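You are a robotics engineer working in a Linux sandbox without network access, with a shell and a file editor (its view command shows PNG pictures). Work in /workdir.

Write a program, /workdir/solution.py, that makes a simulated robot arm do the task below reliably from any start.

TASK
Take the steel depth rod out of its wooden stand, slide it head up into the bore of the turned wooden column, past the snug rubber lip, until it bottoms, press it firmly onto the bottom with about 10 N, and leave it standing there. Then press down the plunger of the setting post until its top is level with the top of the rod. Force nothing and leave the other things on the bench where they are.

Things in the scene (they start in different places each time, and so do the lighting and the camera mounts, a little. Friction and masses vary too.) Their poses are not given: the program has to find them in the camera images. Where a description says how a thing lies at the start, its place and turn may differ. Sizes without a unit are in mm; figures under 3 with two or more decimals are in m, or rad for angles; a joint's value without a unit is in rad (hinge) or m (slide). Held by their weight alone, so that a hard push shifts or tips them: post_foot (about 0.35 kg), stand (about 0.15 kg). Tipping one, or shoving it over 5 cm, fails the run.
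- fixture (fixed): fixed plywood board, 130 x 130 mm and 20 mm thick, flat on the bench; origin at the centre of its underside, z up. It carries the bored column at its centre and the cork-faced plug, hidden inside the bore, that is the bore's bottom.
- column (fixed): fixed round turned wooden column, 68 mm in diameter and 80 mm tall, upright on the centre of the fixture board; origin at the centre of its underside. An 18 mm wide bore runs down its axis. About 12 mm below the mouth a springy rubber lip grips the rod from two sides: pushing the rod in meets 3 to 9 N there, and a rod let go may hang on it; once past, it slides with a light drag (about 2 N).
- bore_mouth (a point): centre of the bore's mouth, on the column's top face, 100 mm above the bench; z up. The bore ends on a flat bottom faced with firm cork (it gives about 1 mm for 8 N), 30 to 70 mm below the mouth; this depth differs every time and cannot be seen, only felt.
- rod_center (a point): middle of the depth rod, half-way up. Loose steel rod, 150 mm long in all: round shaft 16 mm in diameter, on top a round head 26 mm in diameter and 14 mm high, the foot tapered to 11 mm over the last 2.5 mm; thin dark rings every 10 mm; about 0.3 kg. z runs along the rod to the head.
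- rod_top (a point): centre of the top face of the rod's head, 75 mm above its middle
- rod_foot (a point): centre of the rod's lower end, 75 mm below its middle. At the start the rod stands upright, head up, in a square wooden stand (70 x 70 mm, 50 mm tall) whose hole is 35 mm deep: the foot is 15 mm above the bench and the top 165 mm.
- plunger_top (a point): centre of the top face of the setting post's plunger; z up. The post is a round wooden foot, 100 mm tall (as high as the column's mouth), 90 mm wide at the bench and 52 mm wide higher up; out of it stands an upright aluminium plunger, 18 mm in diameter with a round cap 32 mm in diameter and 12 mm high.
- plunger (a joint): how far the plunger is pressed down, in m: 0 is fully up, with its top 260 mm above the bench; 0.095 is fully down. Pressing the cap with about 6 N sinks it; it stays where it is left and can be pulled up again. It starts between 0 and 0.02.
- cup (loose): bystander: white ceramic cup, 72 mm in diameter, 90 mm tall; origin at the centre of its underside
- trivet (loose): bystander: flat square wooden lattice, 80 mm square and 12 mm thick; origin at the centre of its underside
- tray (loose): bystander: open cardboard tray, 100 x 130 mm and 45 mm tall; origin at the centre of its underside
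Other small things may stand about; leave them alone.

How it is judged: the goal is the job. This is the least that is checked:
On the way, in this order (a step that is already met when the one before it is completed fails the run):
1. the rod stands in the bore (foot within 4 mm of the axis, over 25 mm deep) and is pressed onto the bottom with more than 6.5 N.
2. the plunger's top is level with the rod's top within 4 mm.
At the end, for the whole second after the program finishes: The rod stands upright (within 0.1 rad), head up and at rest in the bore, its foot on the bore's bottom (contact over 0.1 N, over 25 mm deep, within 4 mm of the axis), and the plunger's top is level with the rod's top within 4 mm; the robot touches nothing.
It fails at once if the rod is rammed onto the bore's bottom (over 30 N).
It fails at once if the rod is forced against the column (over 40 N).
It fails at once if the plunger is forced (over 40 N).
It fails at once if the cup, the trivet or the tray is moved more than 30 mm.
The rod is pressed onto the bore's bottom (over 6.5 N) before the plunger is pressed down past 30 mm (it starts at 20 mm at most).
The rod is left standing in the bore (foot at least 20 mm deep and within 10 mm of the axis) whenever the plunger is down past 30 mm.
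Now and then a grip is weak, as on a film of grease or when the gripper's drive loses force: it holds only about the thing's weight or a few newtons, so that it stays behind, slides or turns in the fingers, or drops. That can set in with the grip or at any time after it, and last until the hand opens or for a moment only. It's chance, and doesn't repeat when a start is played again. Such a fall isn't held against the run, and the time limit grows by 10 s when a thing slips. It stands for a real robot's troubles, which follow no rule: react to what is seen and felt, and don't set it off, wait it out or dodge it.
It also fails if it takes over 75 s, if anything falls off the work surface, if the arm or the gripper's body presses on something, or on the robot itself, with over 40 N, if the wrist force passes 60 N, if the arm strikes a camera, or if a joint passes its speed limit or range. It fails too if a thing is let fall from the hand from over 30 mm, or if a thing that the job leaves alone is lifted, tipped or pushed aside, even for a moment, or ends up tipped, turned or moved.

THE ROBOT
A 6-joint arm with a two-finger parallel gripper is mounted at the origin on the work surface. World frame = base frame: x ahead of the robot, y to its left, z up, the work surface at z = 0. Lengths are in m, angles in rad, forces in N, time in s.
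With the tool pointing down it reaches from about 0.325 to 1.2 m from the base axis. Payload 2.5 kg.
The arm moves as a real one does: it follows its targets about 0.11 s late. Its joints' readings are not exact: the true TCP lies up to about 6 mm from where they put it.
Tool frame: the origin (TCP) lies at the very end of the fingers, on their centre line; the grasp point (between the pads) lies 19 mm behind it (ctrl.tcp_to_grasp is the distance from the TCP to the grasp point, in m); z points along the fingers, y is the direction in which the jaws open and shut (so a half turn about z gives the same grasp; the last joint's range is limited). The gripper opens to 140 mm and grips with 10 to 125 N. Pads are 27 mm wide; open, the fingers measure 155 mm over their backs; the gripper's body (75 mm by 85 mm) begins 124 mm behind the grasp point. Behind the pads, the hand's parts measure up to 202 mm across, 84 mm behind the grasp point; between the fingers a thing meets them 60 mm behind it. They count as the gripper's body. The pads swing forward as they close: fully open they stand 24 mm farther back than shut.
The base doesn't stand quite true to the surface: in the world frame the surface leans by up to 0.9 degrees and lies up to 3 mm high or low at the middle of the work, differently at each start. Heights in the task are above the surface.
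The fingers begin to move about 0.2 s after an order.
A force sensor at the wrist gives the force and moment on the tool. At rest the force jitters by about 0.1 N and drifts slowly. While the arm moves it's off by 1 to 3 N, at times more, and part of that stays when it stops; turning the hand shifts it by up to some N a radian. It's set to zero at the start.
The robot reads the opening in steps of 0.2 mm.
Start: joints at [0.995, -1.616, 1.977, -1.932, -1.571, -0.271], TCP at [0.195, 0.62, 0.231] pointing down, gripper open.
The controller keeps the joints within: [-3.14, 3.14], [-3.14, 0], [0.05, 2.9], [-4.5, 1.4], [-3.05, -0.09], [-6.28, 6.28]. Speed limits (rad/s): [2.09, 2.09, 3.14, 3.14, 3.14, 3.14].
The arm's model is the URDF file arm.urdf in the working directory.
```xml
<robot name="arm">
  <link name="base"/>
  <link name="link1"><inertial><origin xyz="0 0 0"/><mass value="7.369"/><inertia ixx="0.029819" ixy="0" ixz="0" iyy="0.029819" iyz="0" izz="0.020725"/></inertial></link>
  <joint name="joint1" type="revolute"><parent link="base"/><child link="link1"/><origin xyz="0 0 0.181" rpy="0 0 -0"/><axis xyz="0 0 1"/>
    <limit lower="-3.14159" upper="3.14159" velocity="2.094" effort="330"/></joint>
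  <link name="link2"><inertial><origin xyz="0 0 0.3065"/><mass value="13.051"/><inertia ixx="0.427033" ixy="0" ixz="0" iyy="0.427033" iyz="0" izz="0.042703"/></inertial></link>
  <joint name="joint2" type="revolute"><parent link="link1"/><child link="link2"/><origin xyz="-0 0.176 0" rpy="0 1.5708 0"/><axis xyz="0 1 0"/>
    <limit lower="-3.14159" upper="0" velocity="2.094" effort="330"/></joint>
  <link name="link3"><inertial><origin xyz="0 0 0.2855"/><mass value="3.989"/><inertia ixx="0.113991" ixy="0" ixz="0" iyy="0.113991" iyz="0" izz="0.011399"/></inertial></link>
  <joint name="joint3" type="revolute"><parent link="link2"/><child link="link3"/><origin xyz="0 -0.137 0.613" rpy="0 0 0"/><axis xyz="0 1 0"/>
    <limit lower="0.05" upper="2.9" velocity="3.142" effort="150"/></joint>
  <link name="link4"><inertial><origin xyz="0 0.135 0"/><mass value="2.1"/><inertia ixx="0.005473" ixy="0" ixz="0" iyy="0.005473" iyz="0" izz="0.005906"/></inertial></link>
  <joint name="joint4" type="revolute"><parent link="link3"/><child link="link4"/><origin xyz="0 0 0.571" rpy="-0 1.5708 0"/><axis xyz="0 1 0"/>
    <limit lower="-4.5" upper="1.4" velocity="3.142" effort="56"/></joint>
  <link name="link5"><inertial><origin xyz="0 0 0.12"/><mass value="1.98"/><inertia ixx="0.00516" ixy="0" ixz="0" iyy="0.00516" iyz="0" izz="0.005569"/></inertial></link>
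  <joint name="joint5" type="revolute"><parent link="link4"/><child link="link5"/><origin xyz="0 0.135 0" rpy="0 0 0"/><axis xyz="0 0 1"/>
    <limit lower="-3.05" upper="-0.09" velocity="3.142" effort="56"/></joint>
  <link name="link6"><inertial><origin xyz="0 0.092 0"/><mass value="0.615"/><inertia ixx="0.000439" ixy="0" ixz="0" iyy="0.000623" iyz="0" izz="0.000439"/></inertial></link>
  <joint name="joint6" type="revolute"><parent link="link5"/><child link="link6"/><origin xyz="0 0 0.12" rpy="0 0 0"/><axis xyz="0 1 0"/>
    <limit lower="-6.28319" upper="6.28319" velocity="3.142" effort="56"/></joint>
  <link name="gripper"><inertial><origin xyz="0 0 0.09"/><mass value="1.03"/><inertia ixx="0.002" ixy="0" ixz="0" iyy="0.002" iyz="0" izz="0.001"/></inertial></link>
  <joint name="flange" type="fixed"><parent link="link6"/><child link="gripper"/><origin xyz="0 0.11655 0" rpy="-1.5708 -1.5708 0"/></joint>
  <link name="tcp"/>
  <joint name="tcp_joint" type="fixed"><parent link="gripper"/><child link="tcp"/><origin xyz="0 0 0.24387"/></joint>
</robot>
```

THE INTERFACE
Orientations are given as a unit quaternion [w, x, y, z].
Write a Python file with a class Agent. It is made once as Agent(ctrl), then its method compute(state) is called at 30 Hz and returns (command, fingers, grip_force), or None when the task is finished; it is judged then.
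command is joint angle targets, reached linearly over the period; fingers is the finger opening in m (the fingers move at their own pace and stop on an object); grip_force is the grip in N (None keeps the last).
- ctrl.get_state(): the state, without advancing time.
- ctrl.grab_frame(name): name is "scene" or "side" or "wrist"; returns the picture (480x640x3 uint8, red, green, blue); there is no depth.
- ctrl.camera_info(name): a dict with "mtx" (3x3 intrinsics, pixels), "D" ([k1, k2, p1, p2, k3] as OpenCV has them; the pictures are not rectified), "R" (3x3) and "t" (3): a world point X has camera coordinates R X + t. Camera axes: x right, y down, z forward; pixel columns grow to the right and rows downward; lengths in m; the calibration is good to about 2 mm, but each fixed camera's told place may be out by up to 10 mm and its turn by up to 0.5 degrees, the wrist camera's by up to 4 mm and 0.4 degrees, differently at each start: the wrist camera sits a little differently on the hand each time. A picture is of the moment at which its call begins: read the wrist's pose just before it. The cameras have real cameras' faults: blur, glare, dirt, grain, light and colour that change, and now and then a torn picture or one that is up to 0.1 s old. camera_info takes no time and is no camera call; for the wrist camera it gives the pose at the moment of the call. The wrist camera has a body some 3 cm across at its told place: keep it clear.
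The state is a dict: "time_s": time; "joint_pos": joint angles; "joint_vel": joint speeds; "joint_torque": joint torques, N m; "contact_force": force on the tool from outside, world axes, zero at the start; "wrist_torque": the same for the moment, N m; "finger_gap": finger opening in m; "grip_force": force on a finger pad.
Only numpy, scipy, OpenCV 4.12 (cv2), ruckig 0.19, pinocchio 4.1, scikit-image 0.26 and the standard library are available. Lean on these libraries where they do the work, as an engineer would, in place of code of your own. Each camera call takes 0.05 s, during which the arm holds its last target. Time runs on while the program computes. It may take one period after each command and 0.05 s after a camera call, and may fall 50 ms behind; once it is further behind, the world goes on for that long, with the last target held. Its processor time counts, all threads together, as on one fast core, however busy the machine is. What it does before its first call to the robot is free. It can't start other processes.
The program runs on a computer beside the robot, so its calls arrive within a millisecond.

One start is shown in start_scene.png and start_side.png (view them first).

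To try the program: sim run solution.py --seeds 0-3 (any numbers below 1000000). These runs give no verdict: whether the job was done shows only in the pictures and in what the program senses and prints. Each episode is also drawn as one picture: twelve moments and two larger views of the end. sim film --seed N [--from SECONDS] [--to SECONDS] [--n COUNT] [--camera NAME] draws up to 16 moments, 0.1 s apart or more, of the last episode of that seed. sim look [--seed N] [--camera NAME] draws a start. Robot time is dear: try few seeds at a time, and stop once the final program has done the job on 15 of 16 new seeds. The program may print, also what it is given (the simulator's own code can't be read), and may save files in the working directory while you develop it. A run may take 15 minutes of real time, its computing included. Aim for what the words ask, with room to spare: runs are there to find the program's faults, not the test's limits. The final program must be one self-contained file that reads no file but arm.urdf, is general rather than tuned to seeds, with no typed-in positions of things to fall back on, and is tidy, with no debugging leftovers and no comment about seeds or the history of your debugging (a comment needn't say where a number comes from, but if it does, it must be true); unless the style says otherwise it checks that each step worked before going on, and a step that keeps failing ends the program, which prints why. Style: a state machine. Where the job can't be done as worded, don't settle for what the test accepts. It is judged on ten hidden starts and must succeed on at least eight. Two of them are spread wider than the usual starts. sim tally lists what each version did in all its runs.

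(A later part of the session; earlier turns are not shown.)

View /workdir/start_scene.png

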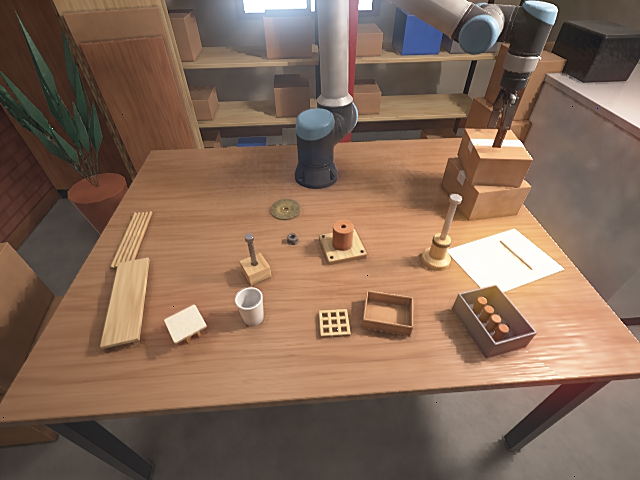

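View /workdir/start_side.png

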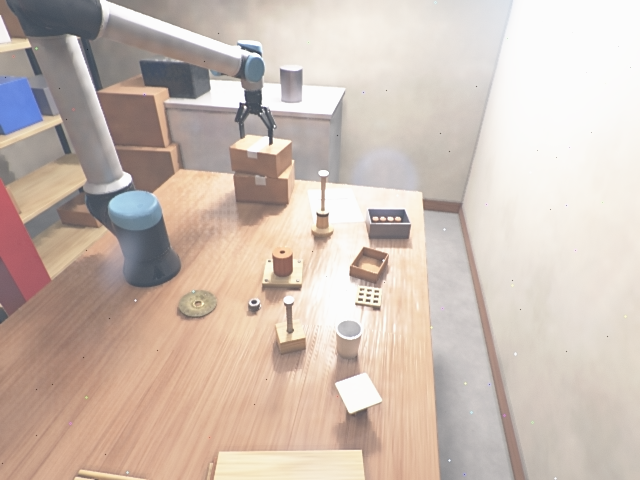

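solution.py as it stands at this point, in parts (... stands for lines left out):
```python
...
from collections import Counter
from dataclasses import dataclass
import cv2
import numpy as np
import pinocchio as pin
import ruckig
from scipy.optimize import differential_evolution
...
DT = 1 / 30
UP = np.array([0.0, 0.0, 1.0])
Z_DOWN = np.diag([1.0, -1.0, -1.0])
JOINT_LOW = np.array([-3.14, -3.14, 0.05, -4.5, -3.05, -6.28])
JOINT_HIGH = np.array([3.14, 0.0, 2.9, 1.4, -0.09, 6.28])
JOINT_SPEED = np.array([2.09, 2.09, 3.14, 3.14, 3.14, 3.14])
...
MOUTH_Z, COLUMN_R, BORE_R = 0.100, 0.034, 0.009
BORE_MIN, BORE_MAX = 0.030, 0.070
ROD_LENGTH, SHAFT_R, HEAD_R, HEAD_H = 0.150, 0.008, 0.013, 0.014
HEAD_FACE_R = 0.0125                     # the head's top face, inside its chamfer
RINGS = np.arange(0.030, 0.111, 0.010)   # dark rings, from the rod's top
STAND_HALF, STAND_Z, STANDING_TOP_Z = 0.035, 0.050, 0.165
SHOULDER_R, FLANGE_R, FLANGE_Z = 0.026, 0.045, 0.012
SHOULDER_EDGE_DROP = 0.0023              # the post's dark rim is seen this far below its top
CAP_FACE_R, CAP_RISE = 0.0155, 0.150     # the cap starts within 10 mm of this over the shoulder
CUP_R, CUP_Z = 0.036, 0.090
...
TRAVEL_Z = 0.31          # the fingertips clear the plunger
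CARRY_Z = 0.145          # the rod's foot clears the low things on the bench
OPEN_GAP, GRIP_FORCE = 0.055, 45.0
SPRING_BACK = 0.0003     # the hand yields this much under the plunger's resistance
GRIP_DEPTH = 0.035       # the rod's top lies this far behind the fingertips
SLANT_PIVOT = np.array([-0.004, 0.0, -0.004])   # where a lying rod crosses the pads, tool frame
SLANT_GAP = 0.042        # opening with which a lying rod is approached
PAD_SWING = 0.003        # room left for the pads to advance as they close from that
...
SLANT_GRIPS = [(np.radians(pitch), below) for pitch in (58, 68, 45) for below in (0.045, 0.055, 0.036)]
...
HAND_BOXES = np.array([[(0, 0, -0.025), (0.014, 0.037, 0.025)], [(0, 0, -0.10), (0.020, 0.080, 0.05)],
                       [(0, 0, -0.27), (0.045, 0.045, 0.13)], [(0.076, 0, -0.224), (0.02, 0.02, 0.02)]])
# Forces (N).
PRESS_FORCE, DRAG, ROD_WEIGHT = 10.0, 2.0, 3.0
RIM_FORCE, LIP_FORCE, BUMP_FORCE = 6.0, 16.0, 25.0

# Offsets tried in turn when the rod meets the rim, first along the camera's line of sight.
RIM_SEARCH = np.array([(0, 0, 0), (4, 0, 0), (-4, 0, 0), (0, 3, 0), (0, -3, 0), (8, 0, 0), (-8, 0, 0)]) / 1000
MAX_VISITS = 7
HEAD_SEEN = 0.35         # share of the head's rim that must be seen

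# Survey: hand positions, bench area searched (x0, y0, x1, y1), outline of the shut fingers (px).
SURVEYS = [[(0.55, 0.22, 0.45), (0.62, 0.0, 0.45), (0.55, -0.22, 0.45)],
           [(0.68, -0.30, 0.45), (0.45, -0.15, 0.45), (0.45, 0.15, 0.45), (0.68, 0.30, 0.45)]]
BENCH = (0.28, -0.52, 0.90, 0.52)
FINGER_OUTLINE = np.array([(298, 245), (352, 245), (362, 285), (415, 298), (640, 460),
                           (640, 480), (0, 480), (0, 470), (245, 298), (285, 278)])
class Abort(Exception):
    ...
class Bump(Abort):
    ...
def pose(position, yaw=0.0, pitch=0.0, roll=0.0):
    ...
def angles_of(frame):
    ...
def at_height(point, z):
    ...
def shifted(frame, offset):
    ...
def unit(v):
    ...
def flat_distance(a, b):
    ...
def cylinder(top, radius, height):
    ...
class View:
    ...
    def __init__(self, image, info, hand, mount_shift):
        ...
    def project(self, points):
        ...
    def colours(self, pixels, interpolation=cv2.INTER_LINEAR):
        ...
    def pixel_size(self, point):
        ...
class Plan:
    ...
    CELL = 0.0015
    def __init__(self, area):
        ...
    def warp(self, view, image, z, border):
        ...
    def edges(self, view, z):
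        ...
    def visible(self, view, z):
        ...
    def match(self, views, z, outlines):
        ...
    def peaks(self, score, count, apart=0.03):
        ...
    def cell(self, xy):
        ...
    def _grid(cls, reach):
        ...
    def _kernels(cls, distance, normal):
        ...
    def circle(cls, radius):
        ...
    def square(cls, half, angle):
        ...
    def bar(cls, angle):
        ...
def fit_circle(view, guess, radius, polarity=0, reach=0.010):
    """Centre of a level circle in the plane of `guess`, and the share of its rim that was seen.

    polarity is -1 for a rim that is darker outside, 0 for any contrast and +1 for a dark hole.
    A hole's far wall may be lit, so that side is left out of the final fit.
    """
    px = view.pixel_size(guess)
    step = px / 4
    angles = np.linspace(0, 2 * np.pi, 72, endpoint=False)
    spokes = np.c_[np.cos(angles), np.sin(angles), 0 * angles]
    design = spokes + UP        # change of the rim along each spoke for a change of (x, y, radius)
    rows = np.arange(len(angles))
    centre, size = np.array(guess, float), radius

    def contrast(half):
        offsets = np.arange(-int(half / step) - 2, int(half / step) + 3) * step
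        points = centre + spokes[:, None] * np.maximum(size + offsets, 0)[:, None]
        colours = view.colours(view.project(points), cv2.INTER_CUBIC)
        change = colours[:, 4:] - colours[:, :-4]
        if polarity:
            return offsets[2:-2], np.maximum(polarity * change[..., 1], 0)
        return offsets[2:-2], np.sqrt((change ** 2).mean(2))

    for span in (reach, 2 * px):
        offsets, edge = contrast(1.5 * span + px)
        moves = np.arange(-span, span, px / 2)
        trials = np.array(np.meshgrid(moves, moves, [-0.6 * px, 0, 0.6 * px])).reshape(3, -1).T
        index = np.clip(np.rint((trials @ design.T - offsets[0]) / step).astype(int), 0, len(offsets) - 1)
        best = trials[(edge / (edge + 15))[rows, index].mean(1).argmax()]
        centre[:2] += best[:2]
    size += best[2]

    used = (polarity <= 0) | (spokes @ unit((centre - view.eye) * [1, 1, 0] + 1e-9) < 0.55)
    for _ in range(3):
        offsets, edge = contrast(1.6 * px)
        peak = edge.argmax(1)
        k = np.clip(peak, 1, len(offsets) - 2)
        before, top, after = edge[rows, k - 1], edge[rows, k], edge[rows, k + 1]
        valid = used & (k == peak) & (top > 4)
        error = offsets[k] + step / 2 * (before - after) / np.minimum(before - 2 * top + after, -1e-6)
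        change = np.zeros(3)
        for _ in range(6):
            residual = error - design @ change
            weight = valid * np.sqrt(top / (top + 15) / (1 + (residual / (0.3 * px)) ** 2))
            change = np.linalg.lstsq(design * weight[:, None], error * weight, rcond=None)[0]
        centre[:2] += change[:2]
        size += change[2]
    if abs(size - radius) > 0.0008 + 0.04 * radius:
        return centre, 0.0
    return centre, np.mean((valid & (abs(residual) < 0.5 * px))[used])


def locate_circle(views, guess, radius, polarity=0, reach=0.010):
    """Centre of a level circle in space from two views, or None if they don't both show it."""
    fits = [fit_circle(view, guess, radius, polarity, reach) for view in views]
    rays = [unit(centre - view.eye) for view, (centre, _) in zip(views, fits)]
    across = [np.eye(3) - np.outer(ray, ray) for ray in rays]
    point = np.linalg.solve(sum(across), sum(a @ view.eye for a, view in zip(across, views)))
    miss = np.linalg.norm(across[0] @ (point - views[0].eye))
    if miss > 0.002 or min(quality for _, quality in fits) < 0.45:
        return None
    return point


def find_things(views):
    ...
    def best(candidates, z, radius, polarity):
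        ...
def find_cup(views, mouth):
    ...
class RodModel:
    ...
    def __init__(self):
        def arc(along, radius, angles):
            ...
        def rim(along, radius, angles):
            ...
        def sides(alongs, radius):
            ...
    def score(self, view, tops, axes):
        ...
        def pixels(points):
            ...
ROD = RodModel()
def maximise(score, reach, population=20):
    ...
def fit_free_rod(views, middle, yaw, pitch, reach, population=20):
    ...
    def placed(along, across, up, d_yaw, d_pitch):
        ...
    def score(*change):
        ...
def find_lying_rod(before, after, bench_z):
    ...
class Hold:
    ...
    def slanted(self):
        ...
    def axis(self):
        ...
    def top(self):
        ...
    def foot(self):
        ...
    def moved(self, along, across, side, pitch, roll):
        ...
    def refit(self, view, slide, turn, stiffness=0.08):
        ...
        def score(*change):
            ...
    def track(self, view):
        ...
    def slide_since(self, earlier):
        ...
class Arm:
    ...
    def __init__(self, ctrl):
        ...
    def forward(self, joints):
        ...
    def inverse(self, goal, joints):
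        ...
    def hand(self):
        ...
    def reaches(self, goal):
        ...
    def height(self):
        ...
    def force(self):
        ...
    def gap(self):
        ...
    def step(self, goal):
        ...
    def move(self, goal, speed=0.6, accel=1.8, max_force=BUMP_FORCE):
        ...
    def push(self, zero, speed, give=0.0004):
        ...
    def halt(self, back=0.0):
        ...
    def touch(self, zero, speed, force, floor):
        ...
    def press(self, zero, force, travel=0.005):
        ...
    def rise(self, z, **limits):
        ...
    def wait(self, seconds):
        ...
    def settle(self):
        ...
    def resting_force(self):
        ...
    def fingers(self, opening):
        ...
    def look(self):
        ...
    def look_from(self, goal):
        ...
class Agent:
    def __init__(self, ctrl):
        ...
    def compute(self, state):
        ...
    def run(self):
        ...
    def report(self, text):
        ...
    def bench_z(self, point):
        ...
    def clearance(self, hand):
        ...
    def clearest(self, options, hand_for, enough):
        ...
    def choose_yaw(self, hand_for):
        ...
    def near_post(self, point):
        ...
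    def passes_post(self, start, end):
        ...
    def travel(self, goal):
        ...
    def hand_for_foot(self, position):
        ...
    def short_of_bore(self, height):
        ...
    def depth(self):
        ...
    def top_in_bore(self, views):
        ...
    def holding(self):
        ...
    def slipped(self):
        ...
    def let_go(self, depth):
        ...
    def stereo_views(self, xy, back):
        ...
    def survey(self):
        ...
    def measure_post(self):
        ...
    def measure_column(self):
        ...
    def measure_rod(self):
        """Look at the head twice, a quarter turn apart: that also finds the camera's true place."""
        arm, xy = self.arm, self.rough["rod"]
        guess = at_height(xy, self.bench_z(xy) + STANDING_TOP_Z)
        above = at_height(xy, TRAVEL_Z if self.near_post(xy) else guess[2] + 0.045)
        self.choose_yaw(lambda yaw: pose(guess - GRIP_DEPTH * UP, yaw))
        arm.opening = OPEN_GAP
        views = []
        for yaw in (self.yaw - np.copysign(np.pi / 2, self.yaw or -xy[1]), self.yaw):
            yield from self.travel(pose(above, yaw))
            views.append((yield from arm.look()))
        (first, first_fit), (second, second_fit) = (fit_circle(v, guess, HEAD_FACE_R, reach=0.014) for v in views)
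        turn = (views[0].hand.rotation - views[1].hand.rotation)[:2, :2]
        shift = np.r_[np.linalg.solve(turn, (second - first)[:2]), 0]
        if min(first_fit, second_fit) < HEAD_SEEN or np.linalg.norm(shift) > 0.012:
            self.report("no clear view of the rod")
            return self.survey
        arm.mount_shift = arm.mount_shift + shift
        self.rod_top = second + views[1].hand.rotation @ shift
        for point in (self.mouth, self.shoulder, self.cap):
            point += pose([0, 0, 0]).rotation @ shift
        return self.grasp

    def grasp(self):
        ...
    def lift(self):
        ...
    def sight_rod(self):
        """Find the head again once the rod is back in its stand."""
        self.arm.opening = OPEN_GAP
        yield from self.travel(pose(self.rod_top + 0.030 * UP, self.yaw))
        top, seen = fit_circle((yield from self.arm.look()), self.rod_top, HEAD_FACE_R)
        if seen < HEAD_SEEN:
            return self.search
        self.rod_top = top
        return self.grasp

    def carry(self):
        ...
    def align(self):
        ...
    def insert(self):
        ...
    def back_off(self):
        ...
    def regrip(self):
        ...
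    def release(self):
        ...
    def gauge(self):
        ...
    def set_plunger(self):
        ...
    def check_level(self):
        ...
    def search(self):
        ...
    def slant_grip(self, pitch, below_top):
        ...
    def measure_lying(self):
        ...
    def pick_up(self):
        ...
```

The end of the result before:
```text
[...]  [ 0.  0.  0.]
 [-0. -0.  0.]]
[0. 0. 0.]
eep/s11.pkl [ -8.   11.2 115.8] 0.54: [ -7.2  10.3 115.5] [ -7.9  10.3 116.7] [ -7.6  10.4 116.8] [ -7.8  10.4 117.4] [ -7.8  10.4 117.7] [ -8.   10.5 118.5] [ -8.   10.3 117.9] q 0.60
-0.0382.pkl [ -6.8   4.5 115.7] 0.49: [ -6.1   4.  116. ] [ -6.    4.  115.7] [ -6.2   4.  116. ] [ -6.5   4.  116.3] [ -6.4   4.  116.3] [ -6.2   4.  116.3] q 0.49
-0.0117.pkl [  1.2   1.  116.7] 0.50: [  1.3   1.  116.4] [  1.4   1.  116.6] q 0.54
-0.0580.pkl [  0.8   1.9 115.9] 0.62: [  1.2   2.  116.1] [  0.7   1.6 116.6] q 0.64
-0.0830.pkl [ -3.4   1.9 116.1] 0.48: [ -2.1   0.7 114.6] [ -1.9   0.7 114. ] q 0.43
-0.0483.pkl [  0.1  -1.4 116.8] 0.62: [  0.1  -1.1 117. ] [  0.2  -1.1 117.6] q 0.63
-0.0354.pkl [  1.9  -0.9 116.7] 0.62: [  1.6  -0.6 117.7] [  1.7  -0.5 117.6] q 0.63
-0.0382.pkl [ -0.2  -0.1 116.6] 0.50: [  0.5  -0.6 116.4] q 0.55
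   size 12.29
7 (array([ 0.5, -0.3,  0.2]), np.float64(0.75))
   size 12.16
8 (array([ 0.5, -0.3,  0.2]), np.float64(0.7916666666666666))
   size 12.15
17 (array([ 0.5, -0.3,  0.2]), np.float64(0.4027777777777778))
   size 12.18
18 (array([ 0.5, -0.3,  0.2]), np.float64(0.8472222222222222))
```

```bash
cd /workdir; cat > dev/t9.py <<'E'
import sys,pickle,glob; sys.path.insert(0,'.')
from solution import *
np.set_printoptions(precision=1,suppress=True,linewidth=200)
def V(s): return View(s['img'],s['info'],pin.SE3(s['T']),s['ms'])
for f in ['dev/keep/s11.pkl']+sorted(glob.glob('dev/data/run*')):
  D=pickle.load(open(f,'rb')); S=D['shots']
  for js in ((7,8),(17,18)) if 's11' in f else ((7,8),):
    g=S[js[0]]['T'][:3,3]-[0,0,.045]; print(f[-11:],end=' ')
    for rad,reach in ((HEAD_FACE_R,.014),(.0122,.02)):
        F=[fit_circle(V(S[j]),g,rad,reach=reach) for j in js]; sh=np.linalg.solve((S[js[0]]['T']-S[js[1]]['T'])[:2,:2],(F[1][0]-F[0][0])[:2])
        print(*[((c-g)[:2]*1e3).round(1).tolist()+[round(float(q),2)] for c,q in F],'shift',sh*1e3,end=' | ')
    print()
E
OMP_NUM_THREADS=1 python3 dev/t9.py
```

```text
eep/s11.pkl [7.5, 6.6, 0.81] [4.6, 0.6, 0.79] shift [ 4.5 -1.5] | [7.5, 6.6, 0.82] [4.6, 0.6, 0.82] shift [ 4.5 -1.5] | 
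eep/s11.pkl [7.5, 6.9, 0.89] [4.3, 0.6, 0.83] shift [ 4.7 -1.5] | [7.7, 6.2, 0.43] [4.4, 0.6, 0.85] shift [ 4.5 -1.1] | 
-0.0117.pkl [7.5, 0.8, 0.65] [5.7, 1.7, 0.83] shift [0.5 1.3] | [7.4, 1.0, 0.85] [5.7, 1.7, 0.83] shift [0.6 1.2] | 
-0.0250.pkl [2.9, -8.3, 0.71] [1.2, -3.9, 0.75] shift [3.1 1.3] | [2.9, -8.3, 0.72] [1.2, -3.9, 0.72] shift [3.1 1.3] | 
-0.0253.pkl [7.5, 6.6, 0.81] [4.6, 0.6, 0.79] shift [ 4.5 -1.5] | [7.5, 6.6, 0.82] [4.6, 0.6, 0.82] shift [ 4.5 -1.5] | 
-0.0278.pkl [6.0, -3.1, 0.64] [0.6, 0.9, 0.69] shift [ 4.7 -0.7] | [6.0, -3.1, 0.62] [0.6, 0.9, 0.68] shift [ 4.7 -0.7] | 
-0.0354.pkl [2.0, -4.0, 0.67] [1.7, -2.1, 0.75] shift [1.1 0.8] | [2.0, -4.0, 0.68] [1.7, -2.1, 0.74] shift [1.1 0.8] | 
-0.0382.pkl [0.1, -0.5, 0.54] [0.3, -2.5, 0.75] shift [-1.1 -0.9] | [0.1, -0.5, 0.57] [0.3, -2.5, 0.75] shift [-1.1 -0.9] | 
-0.0483.pkl [7.9, -7.3, 0.71] [4.0, -3.7, 0.67] shift [ 3.8 -0.2] | [8.0, -7.3, 0.67] [4.0, -3.7, 0.67] shift [ 3.7 -0.2] | 
-0.0527.pkl [5.7, 2.2, 0.65] [2.8, 1.3, 0.86] shift [1.9 1. ] | [5.8, 2.2, 0.67] [2.8, 1.3, 0.86] shift [1.9 1. ] | 
-0.0545.pkl [2.7, 4.5, 0.9] [3.8, 1.5, 0.89] shift [ 1. -2.] | [2.7, 4.5, 0.89] [3.8, 1.5, 0.9] shift [ 1. -2.] | 
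-0.0580.pkl [5.9, 4.2, 0.86] [3.2, 1.2, 0.79] shift [ 2.9 -0.2] | [5.9, 4.2, 0.88] [3.2, 1.2, 0.79] shift [ 2.9 -0.2] | 
-0.0609.pkl [2.2, -0.6, 0.68] [-0.2, -0.9, 0.78] shift [ 1.1 -1.4] | [2.2, -0.6, 0.67] [-0.2, -0.9, 0.76] shift [ 1.1 -1.4] | 
-0.0636.pkl [5.5, 2.0, 0.76] [4.0, 1.3, 0.9] shift [1.1 0.4] | [5.5, 2.0, 0.76] [4.0, 1.3, 0.9] shift [1.1 0.4] | 
-0.0683.pkl [8.9, -2.3, 0.4] [2.1, -0.9, 0.83] shift [2.7 4.1] | [9.0, -3.2, 0.49] [2.1, -0.9, 0.83] shift [2.3 4.6] | 
-0.0697.pkl [5.1, -2.4, 0.81] [2.4, -1.2, 0.58] shift [ 1.9 -0.8] | [5.1, -2.4, 0.79] [2.4, -1.3, 0.61] shift [ 1.9 -0.8] | 
-0.0830.pkl [12.4, 1.6, 0.68] [5.2, 1.4, 0.71] shift [3.7 3.5] | [12.2, 1.1, 0.56] [5.2, 1.5, 0.72] shift [3.3 3.7] |
```

```bash
cd /workdir; cat dev/ed.py - > dev/e8.py <<'E'
rep("def locate_circle(",'''def fit_head(view, guess):
    """As `fit_circle`, for the rod's head; its chamfer and side make several rims close together."""
    fits = [fit_circle(view, guess, HEAD_FACE_R - inset, reach=0.016) for inset in (0, 0.0003, 0.0006)]
    return max(fits, key=lambda fit: fit[1])


def locate_circle(''')
rep("(fit_circle(v, guess, HEAD_FACE_R, reach=0.014) for v in views)","(fit_head(view, guess) for view in views)")
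rep("fit_circle((yield from self.arm.look()), self.rod_top, HEAD_FACE_R)","fit_head((yield from self.arm.look()), self.rod_top)")
save()
E
python3 dev/e8.py; cat > dev/t9.py <<'E'
import sys,pickle,glob; sys.path.insert(0,'.')
from solution import *
np.set_printoptions(precision=2,suppress=True,linewidth=200)
def V(s): return View(s['img'],s['info'],pin.SE3(s['T']),s['ms'])
rng=np.random.default_rng(1); A=[];B=[];E=[]
for f in sorted(glob.glob('dev/data/run*')):
  S=pickle.load(open(f,'rb'))['shots']
  for j in (7,8):
    v=V(S[j]); G=S[j]['T'][:3,3]-[0,0,.045]+rng.uniform(-2,2,(8,3))*[1e-3,1e-3,0]
    A+=[fit_circle(v,g,HEAD_FACE_R,reach=.014)[1] for g in G]; F=[fit_head(v,g) for g in G]; B+=[x[1] for x in F]; E.append(np.ptp([x[0] for x in F],axis=0).max()*1e3)
print('old',np.sort(A)[:10],'\nnew',np.sort(B)[:10],len(B),'spread mm',np.sort(E)[-5:])
E
OMP_NUM_THREADS=1 python3 dev/t9.py; cat solution.py dev/tail.txt dev/drop.txt > dev/d.py; sim run dev/d.py --seeds 5,9,11 | grep -v -e circles -e "0.003 pivot" -e "'column'" -e free# -e drawn -e "refit#[19]0* " -e measure_post -e measure_col; sim tally | tail -2
```

```text
old [0.29 0.29 0.35 0.42 0.44 0.44 0.44 0.44 0.46 0.46] 
new [0.32 0.39 0.46 0.46 0.46 0.47 0.56 0.56 0.56 0.56] 240 spread mm [ 0.13  0.31  2.65  3.23 23.81]
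seed 5: ran (50.93 s, 2.43 s of it while the program computed)
  peaks (forces smoothed over 0.04 s; joint_speed as a share of its limit): {'wrist_N': 9.56, 'joint_speed': 0.63}
  printed:
      0.0 s  survey
     10.8 s  measure_rod
     14.2 s  grasp
     16.5 s  lift
     17.4 s  carry
     18.6 s  the rod stayed behind
     18.6 s  sight_rod
     19.4 s  grasp
          refit#12 0.002 pivot [ -0.    0.1 -29.6] foot [ -8.6   6.1 113.1] pitch -3.4 q 0.48
     21.5 s  lift
          refit#13 0.035 pivot [ -0.1  -0.7 -28.7] foot [ -8.1   6.6 113.8] pitch -3.2 q 0.47
     22.5 s  carry
     25.1 s  align
          refit#14 0.035 pivot [ -0.4  -0.  -28.5] foot [ -8.8   6.2 114.1] pitch -3.4 q 0.54
     26.7 s  insert
     34.4 s  bottom felt 70 mm down
     34.4 s  release
          refit#15 0.035 pivot [ -0.6  -0.  -28.1] foot [-14.6   4.1 114.2] pitch -5.6 q 0.37
     37.0 s  gauge
     40.6 s  the rod's top is 83.0 mm above the mouth
     40.6 s  set_plunger
     47.3 s  check_level
     48.8 s  the plunger is +0.3 mm from level
     49.6 s  done
    mouth [638.7  27.8 102.6] shoulder [ 671.5 -230.7  101. ] cap [ 671.4 -231.1  184.3] shift [-0.6 -0.9  0. ]
seed 9: ran (73.31 s, 5.67 s of it while the program computed)
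  peaks (forces smoothed over 0.04 s; joint_speed as a share of its limit): {'wrist_N': 16.8, 'joint_speed': 0.67}
  printed:
      0.0 s  survey
     10.3 s  measure_rod
     13.7 s  grasp
     16.0 s  lift
     17.0 s  carry
     19.3 s  align
     19.8 s  the rod has left the fingers
     19.8 s  search
     24.0 s  measure_lying
     29.8 s  pick_up
     36.6 s  carry
     40.1 s  align
          refit#17 0.035 pivot [-4.1  0.8 -6.4] foot [84.2 -0.1 28.6] pitch 68.4 q 0.35
     43.1 s  insert
          refit#19 0.035 pivot [-4.4  1.1 -6.6] foot [83.5 -2.5 29.3] pitch 67.8 q 0.30
          refit#20 0.035 pivot [-4.   1.1 -6.3] foot [86.5 -2.5 22.2] pitch 72.5 q 0.31
     55.5 s  bottom felt 71 mm down
     55.5 s  release
          refit#21 0.035 pivot [-7.   0.3 -7.4] foot [70.2 -1.7 47.9] pitch 54.4 q 0.24
     58.9 s  gauge
     63.0 s  the rod's top is 79.0 mm above the mouth
     63.0 s  set_plunger
     69.6 s  check_level
     71.2 s  the plunger is +0.3 mm from level
     72.0 s  done
    mouth [605.   48.1 105.2] shoulder [ 551.3 -178.5  107.6] cap [ 551.6 -177.5  186.9] shift [ 1.1 -1.4  0. ]
seed 11: ran (55.85 s, 3.85 s of it while the program computed)
  peaks (forces smoothed over 0.04 s; joint_speed as a share of its limit): {'wrist_N': 10.02, 'joint_speed': 0.63}
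  printed:
      0.0 s  survey
     11.1 s  measure_rod
     14.5 s  grasp
     16.8 s  lift
     17.8 s  carry
     20.5 s  align
     20.9 s  the rod has left the fingers
     20.9 s  search
     25.2 s  sight_rod
     27.9 s  grasp
          refit#16 0.002 pivot [ -0.4  -0.4 -26.1] foot [ -0.    2.2 116.9] pitch 0.1 q 0.67
     30.0 s  lift
          refit#17 0.035 pivot [ -0.5  -0.2 -25.7] foot [ -0.3   1.8 117.3] pitch 0.1 q 0.73
     30.9 s  carry
     33.6 s  align
          refit#18 0.035 pivot [ -0.5  -0.2 -25. ] foot [ -0.3   1.9 118. ] pitch 0.1 q 0.71
     35.3 s  insert
     40.5 s  bottom felt 36 mm down
     40.5 s  release
          refit#19 0.035 pivot [ -0.8   0.2 -25.3] foot [ -1.2   0.9 117.7] pitch -0.2 q 0.64
     43.0 s  gauge
     46.8 s  the rod's top is 117.3 mm above the mouth
     46.8 s  set_plunger
     52.3 s  check_level
     53.8 s  the plunger is +0.4 mm from level
     54.5 s  done
    mouth [580.8  46.2 101. ] shoulder [594.3 258.5 100.2] cap [593.2 259.7 217.9] shift [ 4.5 -1.5  0. ]
3 run
version 13, dev/d.py: 3 runs, on seeds 5,9,11; peak wrist force 17 N, highest fall 93 mm, largest shift of a thing to be left alone 3 mm
The program as it stands hasn't run.
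```

```bash
cd /workdir; cat > dev/t9.py <<'E'
import sys,pickle,glob; sys.path.insert(0,'.')
import numpy as np, pinocchio as pin
np.set_printoptions(precision=2,suppress=True,linewidth=200)
src=open('solution.py').read()
data=[(f,j,pickle.load(open(f,'rb'))['shots'][j]) for f in sorted(glob.glob('dev/data/run*')) for j in (7,8)]
var={'now':src,
 'k40':src.replace("(edge / (edge + 15))[rows","(edge / (edge + 40))[rows"),
 'fine':src.replace("for span in (reach, 2 * px):\n        offsets, edge = contrast(1.5 * span + px)","for span in (reach, 2 * px):\n        offsets, edge = contrast(1.5 * span + px)\n        edge = np.maximum(edge - cv2.blur(edge, (25, 1)), 0)")}
var['both']=var['fine'].replace("(edge / (edge + 15))[rows","(edge / (edge + 40))[rows")
for n,s in var.items():
  G={}; exec(s,G); rng=np.random.default_rng(1); B=[];E=[]
  for f,j,sh in data:
    v=G['View'](sh['img'],sh['info'],pin.SE3(sh['T']),sh['ms'])
    F=[G['fit_head'](v,g) for g in sh['T'][:3,3]-[0,0,.045]+rng.uniform(-2,2,(10,3))*[1e-3,1e-3,0]]; B+=[x[1] for x in F]
    C=np.array([x[0] for x in F]); e=np.linalg.norm(C-np.median(C,0),axis=1)*1e3; E+=[(f[-11:-4],j,round(a,1),round(x[1],2)) for a,x in zip(e.tolist(),F) if a>.6]
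  print(n,np.sort(B)[:8],[(a,b,c,float(d)) for a,b,c,d in E])
E
OMP_NUM_THREADS=1 python3 dev/t9.py
```

```text
now [0.39 0.39 0.42 0.43 0.44 0.44 0.46 0.46] [('-0.0117', 7, 3.2, 0.39), ('-0.0683', 7, 1.8, 0.47), ('-0.0683', 7, 2.6, 0.69), ('-0.0683', 7, 2.6, 0.67), ('-0.0830', 7, 24.1, 0.42), ('-0.0830', 7, 24.1, 0.44), ('-0.0830', 7, 0.7, 0.86), ('-0.0830', 7, 0.7, 0.89), ('-0.0830', 7, 0.7, 0.51), ('-0.0830', 7, 23.9, 0.43), ('-0.0830', 7, 0.7, 0.85), ('-0.0830', 7, 24.1, 0.39), ('-0.0830', 7, 0.7, 0.85), ('-0.0830', 7, 0.7, 0.83)]
k40 [0.4  0.43 0.43 0.44 0.44 0.46 0.46 0.46] [('-0.0683', 7, 2.6, 0.65), ('-0.0830', 7, 24.5, 0.43), ('-0.0830', 7, 24.1, 0.43), ('-0.0830', 7, 24.4, 0.4)]
fine [0.4  0.43 0.43 0.44 0.44 0.44 0.46 0.46] [('-0.0253', 7, 4.3, 0.43), ('-0.0483', 8, 2.6, 0.44), ('-0.0580', 7, 3.1, 0.4), ('-0.0830', 7, 24.4, 0.46), ('-0.0830', 7, 24.3, 0.43)]
both [0.4  0.43 0.43 0.44 0.44 0.46 0.46 0.46] [('-0.0253', 7, 4.2, 0.43), ('-0.0483', 8, 2.6, 0.44), ('-0.0580', 7, 3.1, 0.4), ('-0.0830', 7, 24.4, 0.46), ('-0.0830', 7, 24.3, 0.43)]
```

```bash
cd /workdir; cat dev/ed.py - > dev/e9.py <<'E'
between("    def contrast(half):","    used = (polarity",'''    def strength(change):
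        if polarity:
            return np.maximum(polarity * change[..., 1], 0)
        return np.sqrt((change ** 2).mean(-1))

    def contrast(half):
        offsets = np.arange(-int(half / step) - 2, int(half / step) + 3) * step
        colours = view.colours(view.project(centre + spokes[:, None] * (size + offsets)[:, None]), cv2.INTER_CUBIC)
        return offsets[2:-2], strength(colours[:, 4:] - colours[:, :-4])

    for span, spacing in ((reach, 0.8 * px), (1.5 * px, 0.3 * px)):
        moves = np.arange(-span, span, spacing)
        trials = centre + np.array(np.meshgrid(moves, moves, [0])).reshape(3, -1).T
        inside, outside = (view.colours(view.project(trials[:, None] + (radius + offset) * spokes[::2]))
                           for offset in (-0.7 * px, 0.7 * px))
        edge = strength(outside - inside)
        centre = trials[(edge / (edge + 25)).mean(1).argmax()]

''')
rep("HEAD_SEEN = 0.35 ","HEAD_SEEN = 0.45 ")
rep("(0, 0.0003, 0.0006)","(0, 0.0004)")
save()
E
cp solution.py dev/v13.py; python3 dev/e9.py; sed -i "s/^var={'now':src,/var={'now':src}\nxx={/; s/^var\['both.*//" dev/t9.py; export OMP_NUM_THREADS=1; python3 dev/t9.py; python3 dev/t4.py | cut -c1-36; cat > dev/t10.py <<'E'
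import sys,pickle,glob,time; sys.path.insert(0,'.')
from solution import *
np.set_printoptions(precision=1,suppress=True,linewidth=200)
for f in sorted(glob.glob('dev/data/run*')):
    D=pickle.load(open(f,'rb')); S=[View(s['img'],s['info'],pin.SE3(s['T']),s['ms']) for s in D['shots'][:7]]
    t=time.time(); F=find_things(S[:3]); t=time.time()-t
    p,c=at_height(F['post'][1],.1),at_height(F['column'][1],.1); rim=locate_circle(S[3:5],p,SHOULDER_R,-1); cap=locate_circle(S[3:5],rim+.152*UP,CAP_FACE_R); m=locate_circle(S[5:7],c,BORE_R,1)
    q=[fit_circle(v,g,r,s)[1] for vs,g,r,s in ((S[3:5],p,SHOULDER_R,-1),(S[3:5],rim+.152*UP,CAP_FACE_R,0),(S[5:7],c,BORE_R,1)) for v in vs]
    print(f[-11:-4],*['%.2f'%a for a,_ in F.values()],'t %.1f'%t,'q',*['%.2f'%a for a in q],'dz %.1f %.1f'%((m[2]-D['mouth'][2])*1e3,(rim[2]+.0023-D['shoulder'][2])*1e3),(cap-rim)*1e3)
E
python3 dev/t10.py
```

```text
now [0.46 0.47 0.5  0.5  0.51 0.51 0.51 0.53] []
lean_-0.0354 r 0.52 0.54 err 0.61 | 
lean_-0.0697 r 0.47 0.47 err 2.07 | 
lean_-0.0253 r 0.58 0.64 err 0.01 | 
lean_-0.0117 r 0.46 0.48 err -0.01 |
lean_-0.0545 r 0.57 0.61 err -0.16 |
lean_-0.0580 r 0.61 0.67 err 0.04 | 
run_-0.0830 r 0.62 0.70 err 0.66 | r
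run_-0.0636 r 0.65 0.67 err 0.64 | r
run_-0.0382 r 0.64 0.71 err 1.69 | r
-0.0117 0.45 0.37 0.47 t 1.3 q 0.85 0.88 0.93 0.82 0.84 0.94 dz -0.1 -0.0 [ -1.6   0.7 143.3]
-0.0250 0.66 0.44 0.64 t 1.3 q 0.76 0.88 0.96 0.90 0.98 0.94 dz -0.5 -0.5 [  1.2   1.2 159.1]
-0.0253 0.65 0.39 0.56 t 1.3 q 0.76 0.88 0.90 0.79 0.92 0.98 dz -0.1 0.0 [ -1.1   1.5 158. ]
-0.0278 0.68 0.44 0.61 t 1.3 q 0.64 0.86 0.94 0.86 1.00 0.92 dz -0.3 -0.5 [ -0.3  -0.7 152.5]
-0.0354 0.52 0.50 0.59 t 1.3 q 0.71 0.86 0.94 0.88 0.96 0.80 dz 0.3 -0.6 [ -1.7  -0.5 142.9]
-0.0382 0.57 0.45 0.41 t 1.3 q 0.88 0.83 0.90 0.99 1.00 0.90 dz 0.0 0.0 [ -0.1  -1.3 156.4]
-0.0483 0.54 0.43 0.37 t 1.2 q 0.76 0.81 0.89 0.96 1.00 0.88 dz -0.5 -0.4 [  0.3  -1.6 160.1]
-0.0527 0.59 0.38 0.55 t 1.2 q 0.74 0.88 0.92 0.86 0.90 0.98 dz -0.2 -0.5 [ -0.8  -1.7 159.5]
-0.0545 0.58 0.41 0.60 t 1.2 q 0.82 0.88 0.89 0.88 1.00 0.88 dz -0.1 0.0 [  0.4  -0.4 147.3]
-0.0580 0.59 0.39 0.48 t 1.2 q 0.81 0.88 0.93 0.94 0.96 0.92 dz 0.0 -0.0 [ -1.7   0.4 143.9]
-0.0609 0.59 0.42 0.53 t 1.3 q 0.79 0.88 0.94 0.85 0.92 0.92 dz -0.0 -0.0 [  0.9   1.4 146.1]
-0.0636 0.60 0.41 0.53 t 1.3 q 0.75 0.88 0.89 0.83 0.88 0.94 dz -0.0 -0.0 [  1.2   0.1 143.3]
-0.0683 0.66 0.31 0.51 t 1.3 q 0.69 0.83 0.88 0.88 0.92 1.00 dz -0.4 -0.5 [  1.1  -1.5 145.8]
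-0.0697 0.43 0.33 0.43 t 1.2 q 0.89 0.71 0.93 0.92 1.00 0.86 dz -0.4 -0.5 [  2.3  -0.2 158.8]
-0.0830 0.61 0.42 0.48 t 1.3 q 0.89 0.86 0.88 0.89 0.82 0.90 dz -0.6 -0.5 [  2.   -0.2 157.1]
```

```bash
cd /workdir; sed -i 's/^HEAD_SEEN = 0.45 /HEAD_SEEN = 0.38 /' solution.py; F='s  \(survey\|measure_post\|measure_column\|measure_rod\|grasp\|lift\|carry\|align\|insert\|release\|gauge\|set_plunger\|check_level\)$'; sim run solution.py --seeds 200-207 > dev/f1.txt; grep -v -e "$F" -e printed -e drawn dev/f1.txt
```

```text
seed 200: ran (46.33 s, 2.15 s of it while the program computed)
  peaks (forces smoothed over 0.04 s; joint_speed as a share of its limit): {'wrist_N': 9.73, 'joint_speed': 0.63}
     29.6 s  bottom felt 70 mm down
     35.9 s  the rod's top is 81.9 mm above the mouth
     44.2 s  the plunger is +0.3 mm from level
     45.0 s  done
seed 201: ran (43.06 s, 2.14 s of it while the program computed)
  peaks (forces smoothed over 0.04 s; joint_speed as a share of its limit): {'wrist_N': 9.49, 'joint_speed': 0.63}
     27.3 s  bottom felt 36 mm down
     33.6 s  the rod's top is 114.7 mm above the mouth
     41.0 s  the plunger is +0.3 mm from level
     41.8 s  done
seed 202: ran (44.63 s, 2.17 s of it while the program computed)
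  peaks (forces smoothed over 0.04 s; joint_speed as a share of its limit): {'wrist_N': 9.39, 'joint_speed': 0.63}
     28.5 s  bottom felt 62 mm down
     34.7 s  the rod's top is 89.7 mm above the mouth
     42.5 s  the plunger is +0.3 mm from level
     43.3 s  done
seed 203: ran (42.85 s, 2.13 s of it while the program computed)
  peaks (forces smoothed over 0.04 s; joint_speed as a share of its limit): {'wrist_N': 9.62, 'joint_speed': 0.63}
     27.6 s  bottom felt 44 mm down
     33.6 s  the rod's top is 110.4 mm above the mouth
     40.8 s  the plunger is +0.3 mm from level
     41.5 s  done
seed 204: ran (42.07 s, 2.05 s of it while the program computed)
  peaks (forces smoothed over 0.04 s; joint_speed as a share of its limit): {'wrist_N': 9.79, 'joint_speed': 0.63}
     27.4 s  bottom felt 36 mm down
     33.4 s  the rod's top is 118.7 mm above the mouth
     40.0 s  the plunger is +0.3 mm from level
     40.8 s  done
seed 205: ran (44.91 s, 1.96 s of it while the program computed)
  peaks (forces smoothed over 0.04 s; joint_speed as a share of its limit): {'wrist_N': 9.54, 'joint_speed': 0.63}
     28.4 s  bottom felt 59 mm down
     34.7 s  the rod's top is 92.4 mm above the mouth
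     42.8 s  the plunger is +0.3 mm from level
     43.6 s  done
seed 206: ran (43.58 s, 1.99 s of it while the program computed)
  peaks (forces smoothed over 0.04 s; joint_speed as a share of its limit): {'wrist_N': 9.73, 'joint_speed': 0.63}
     27.8 s  bottom felt 47 mm down
     34.2 s  the rod's top is 105.0 mm above the mouth
     41.5 s  the plunger is +0.4 mm from level
     42.3 s  done
seed 207: ran (43.61 s, 1.99 s of it while the program computed)
  peaks (forces smoothed over 0.04 s; joint_speed as a share of its limit): {'wrist_N': 9.77, 'joint_speed': 0.63}
     27.9 s  bottom felt 46 mm down
     34.3 s  the rod's top is 104.1 mm above the mouth
     41.5 s  the plunger is +0.2 mm from level
     42.3 s  done
8 run
```

```bash
cd /workdir; F='s  \(survey\|measure_post\|measure_column\|measure_rod\|grasp\|lift\|carry\|align\|insert\|release\|gauge\|set_plunger\|check_level\)$'; sim run solution.py --seeds 208-215 > dev/f2.txt; grep -v -e "$F" -e printed -e drawn dev/f2.txt; sim tally | tail -1; grep -n -i "seed\|debug\|pickle\|open(" solution.py; python3 - <<'E'
import cv2,glob,numpy as np,re,ast
s=open('/workdir/solution.py').read(); t=ast.parse(s)
d={n.name for n in ast.walk(t) if isinstance(n,(ast.FunctionDef,ast.ClassDef))}|{n.id for n in ast.walk(t) if isinstance(n,ast.Name) and isinstance(n.ctx,ast.Store)}
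print('unused',[x for x in d if len(re.findall(r'\b'+x+r'\b',s))==1])
ims=[]
for s in range(200,216):
    im=cv2.imread(sorted(glob.glob('/workdir/pics/film_*_%d.png'%s))[-1]); c=np.hstack([cv2.resize(im[675:,:600],(280,210)),cv2.resize(im[775:1075,760:1100],(238,210))]); cv2.putText(c,str(s),(5,205),0,.6,(0,255,255),2); ims.append(c)
cv2.imwrite('/workdir/dev/o.png',np.vstack([np.hstack(ims[i:i+4]) for i in range(0,16,4)]))
E
```

View /workdir/dev/o.png

```text
seed 208: ran (45.08 s, 2.13 s of it while the program computed)
  peaks (forces smoothed over 0.04 s; joint_speed as a share of its limit): {'wrist_N': 9.87, 'joint_speed': 0.63}
     28.4 s  bottom felt 61 mm down
     35.0 s  the rod's top is 87.5 mm above the mouth
     43.0 s  the plunger is +0.2 mm from level
     43.8 s  done
seed 209: ran (45.12 s, 2.1 s of it while the program computed)
  peaks (forces smoothed over 0.04 s; joint_speed as a share of its limit): {'wrist_N': 9.81, 'joint_speed': 0.63}
     28.7 s  bottom felt 71 mm down
     34.8 s  the rod's top is 82.2 mm above the mouth
     43.0 s  the plunger is +0.3 mm from level
     43.8 s  done
seed 210: ran (43.04 s, 2.06 s of it while the program computed)
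  peaks (forces smoothed over 0.04 s; joint_speed as a share of its limit): {'wrist_N': 9.88, 'joint_speed': 0.63}
     27.4 s  bottom felt 41 mm down
     33.7 s  the rod's top is 110.3 mm above the mouth
     41.0 s  the plunger is +0.3 mm from level
     41.7 s  done
seed 211: ran (51.7 s, 2.53 s of it while the program computed)
  peaks (forces smoothed over 0.04 s; joint_speed as a share of its limit): {'wrist_N': 9.46, 'joint_speed': 0.63}
     18.0 s  weak grip: the rod slid 20 mm
     19.6 s  sight_rod
     35.0 s  bottom felt 70 mm down
     41.2 s  the rod's top is 81.9 mm above the mouth
     49.6 s  the plunger is +0.3 mm from level
     50.4 s  done
seed 212: ran (45.38 s, 2.13 s of it while the program computed)
  peaks (forces smoothed over 0.04 s; joint_speed as a share of its limit): {'wrist_N': 9.7, 'joint_speed': 0.63}
     28.6 s  bottom felt 63 mm down
     35.2 s  the rod's top is 87.0 mm above the mouth
     43.2 s  the plunger is +0.4 mm from level
     44.1 s  done
seed 213: ran (45.68 s, 2.19 s of it while the program computed)
  peaks (forces smoothed over 0.04 s; joint_speed as a share of its limit): {'wrist_N': 9.91, 'joint_speed': 0.63}
     29.4 s  bottom felt 63 mm down
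     35.9 s  the rod's top is 88.5 mm above the mouth
     43.5 s  the plunger is +0.3 mm from level
     44.4 s  done
seed 214: ran (44.34 s, 2.26 s of it while the program computed)
  peaks (forces smoothed over 0.04 s; joint_speed as a share of its limit): {'wrist_N': 9.7, 'joint_speed': 0.63}
     28.7 s  bottom felt 56 mm down
     34.9 s  the rod's top is 96.9 mm above the mouth
     42.2 s  the plunger is +0.3 mm from level
     43.0 s  done
seed 215: ran (41.79 s, 1.94 s of it while the program computed)
  peaks (forces smoothed over 0.04 s; joint_speed as a share of its limit): {'wrist_N': 9.51, 'joint_speed': 0.63}
     26.4 s  bottom felt 39 mm down
     32.4 s  the rod's top is 114.9 mm above the mouth
     39.7 s  the plunger is +0.2 mm from level
     40.5 s  done
8 run
version 14, solution.py as it stands: 16 runs, on seeds 200-215; peak wrist force 10 N, highest fall 0 mm, largest shift of a thing to be left alone 0 mm
unused ['compute', 'Agent']
```

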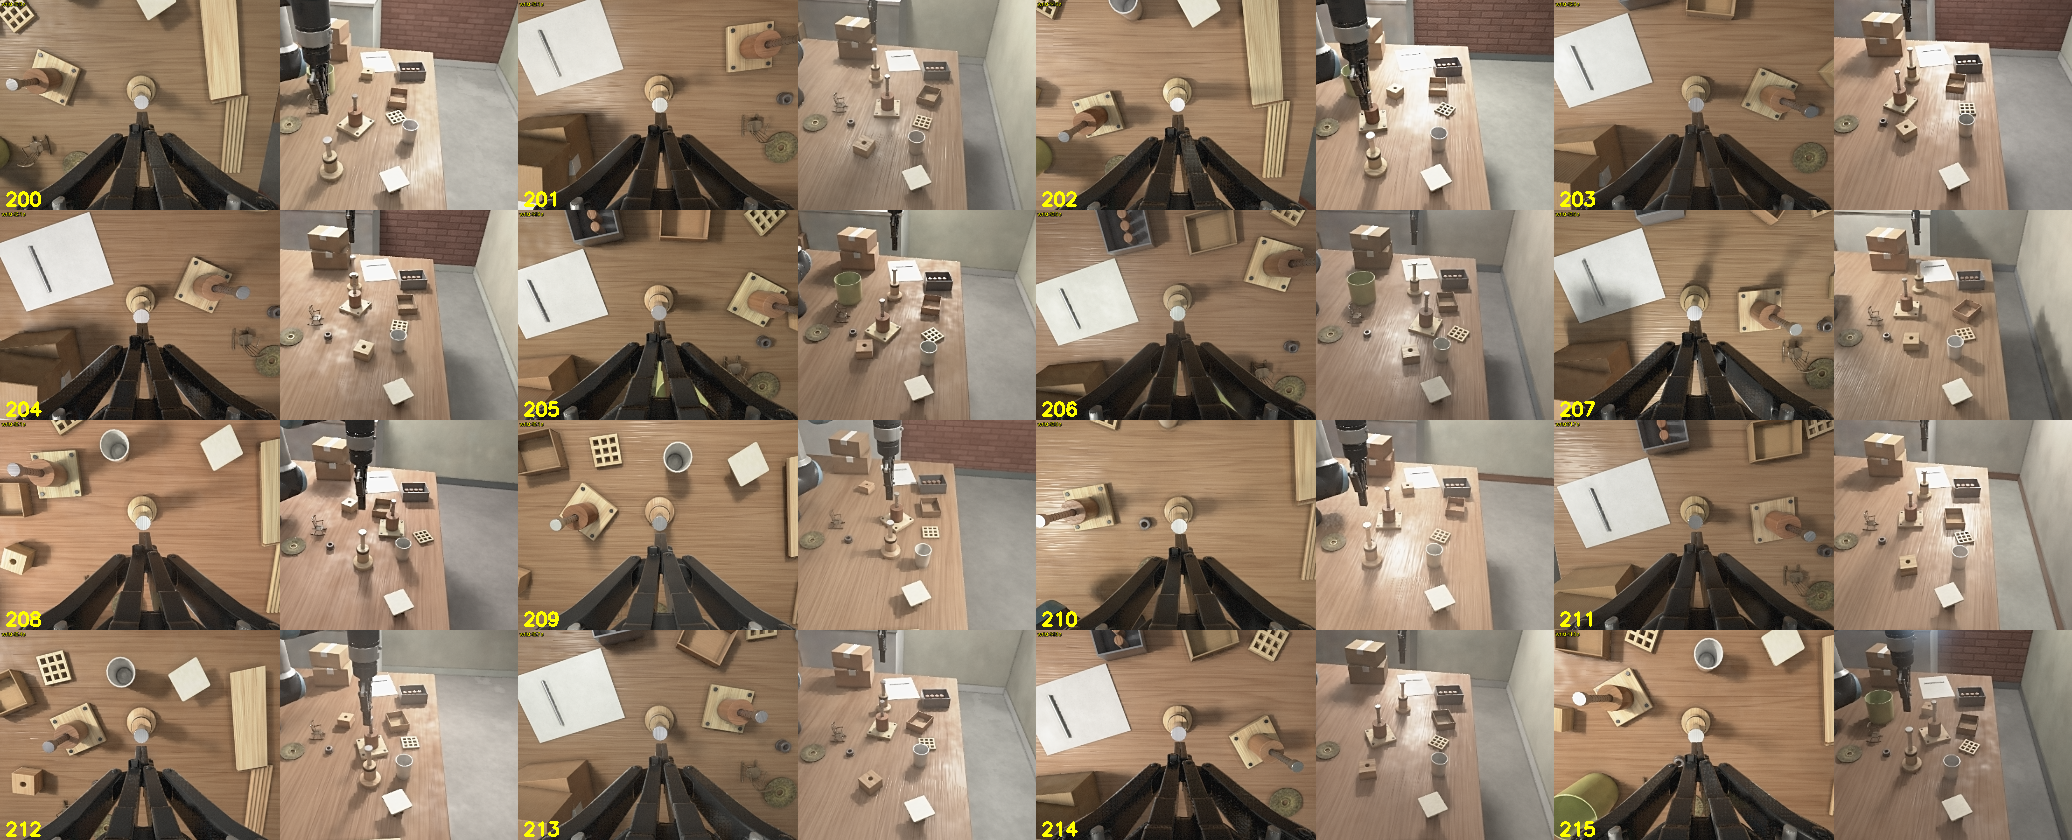

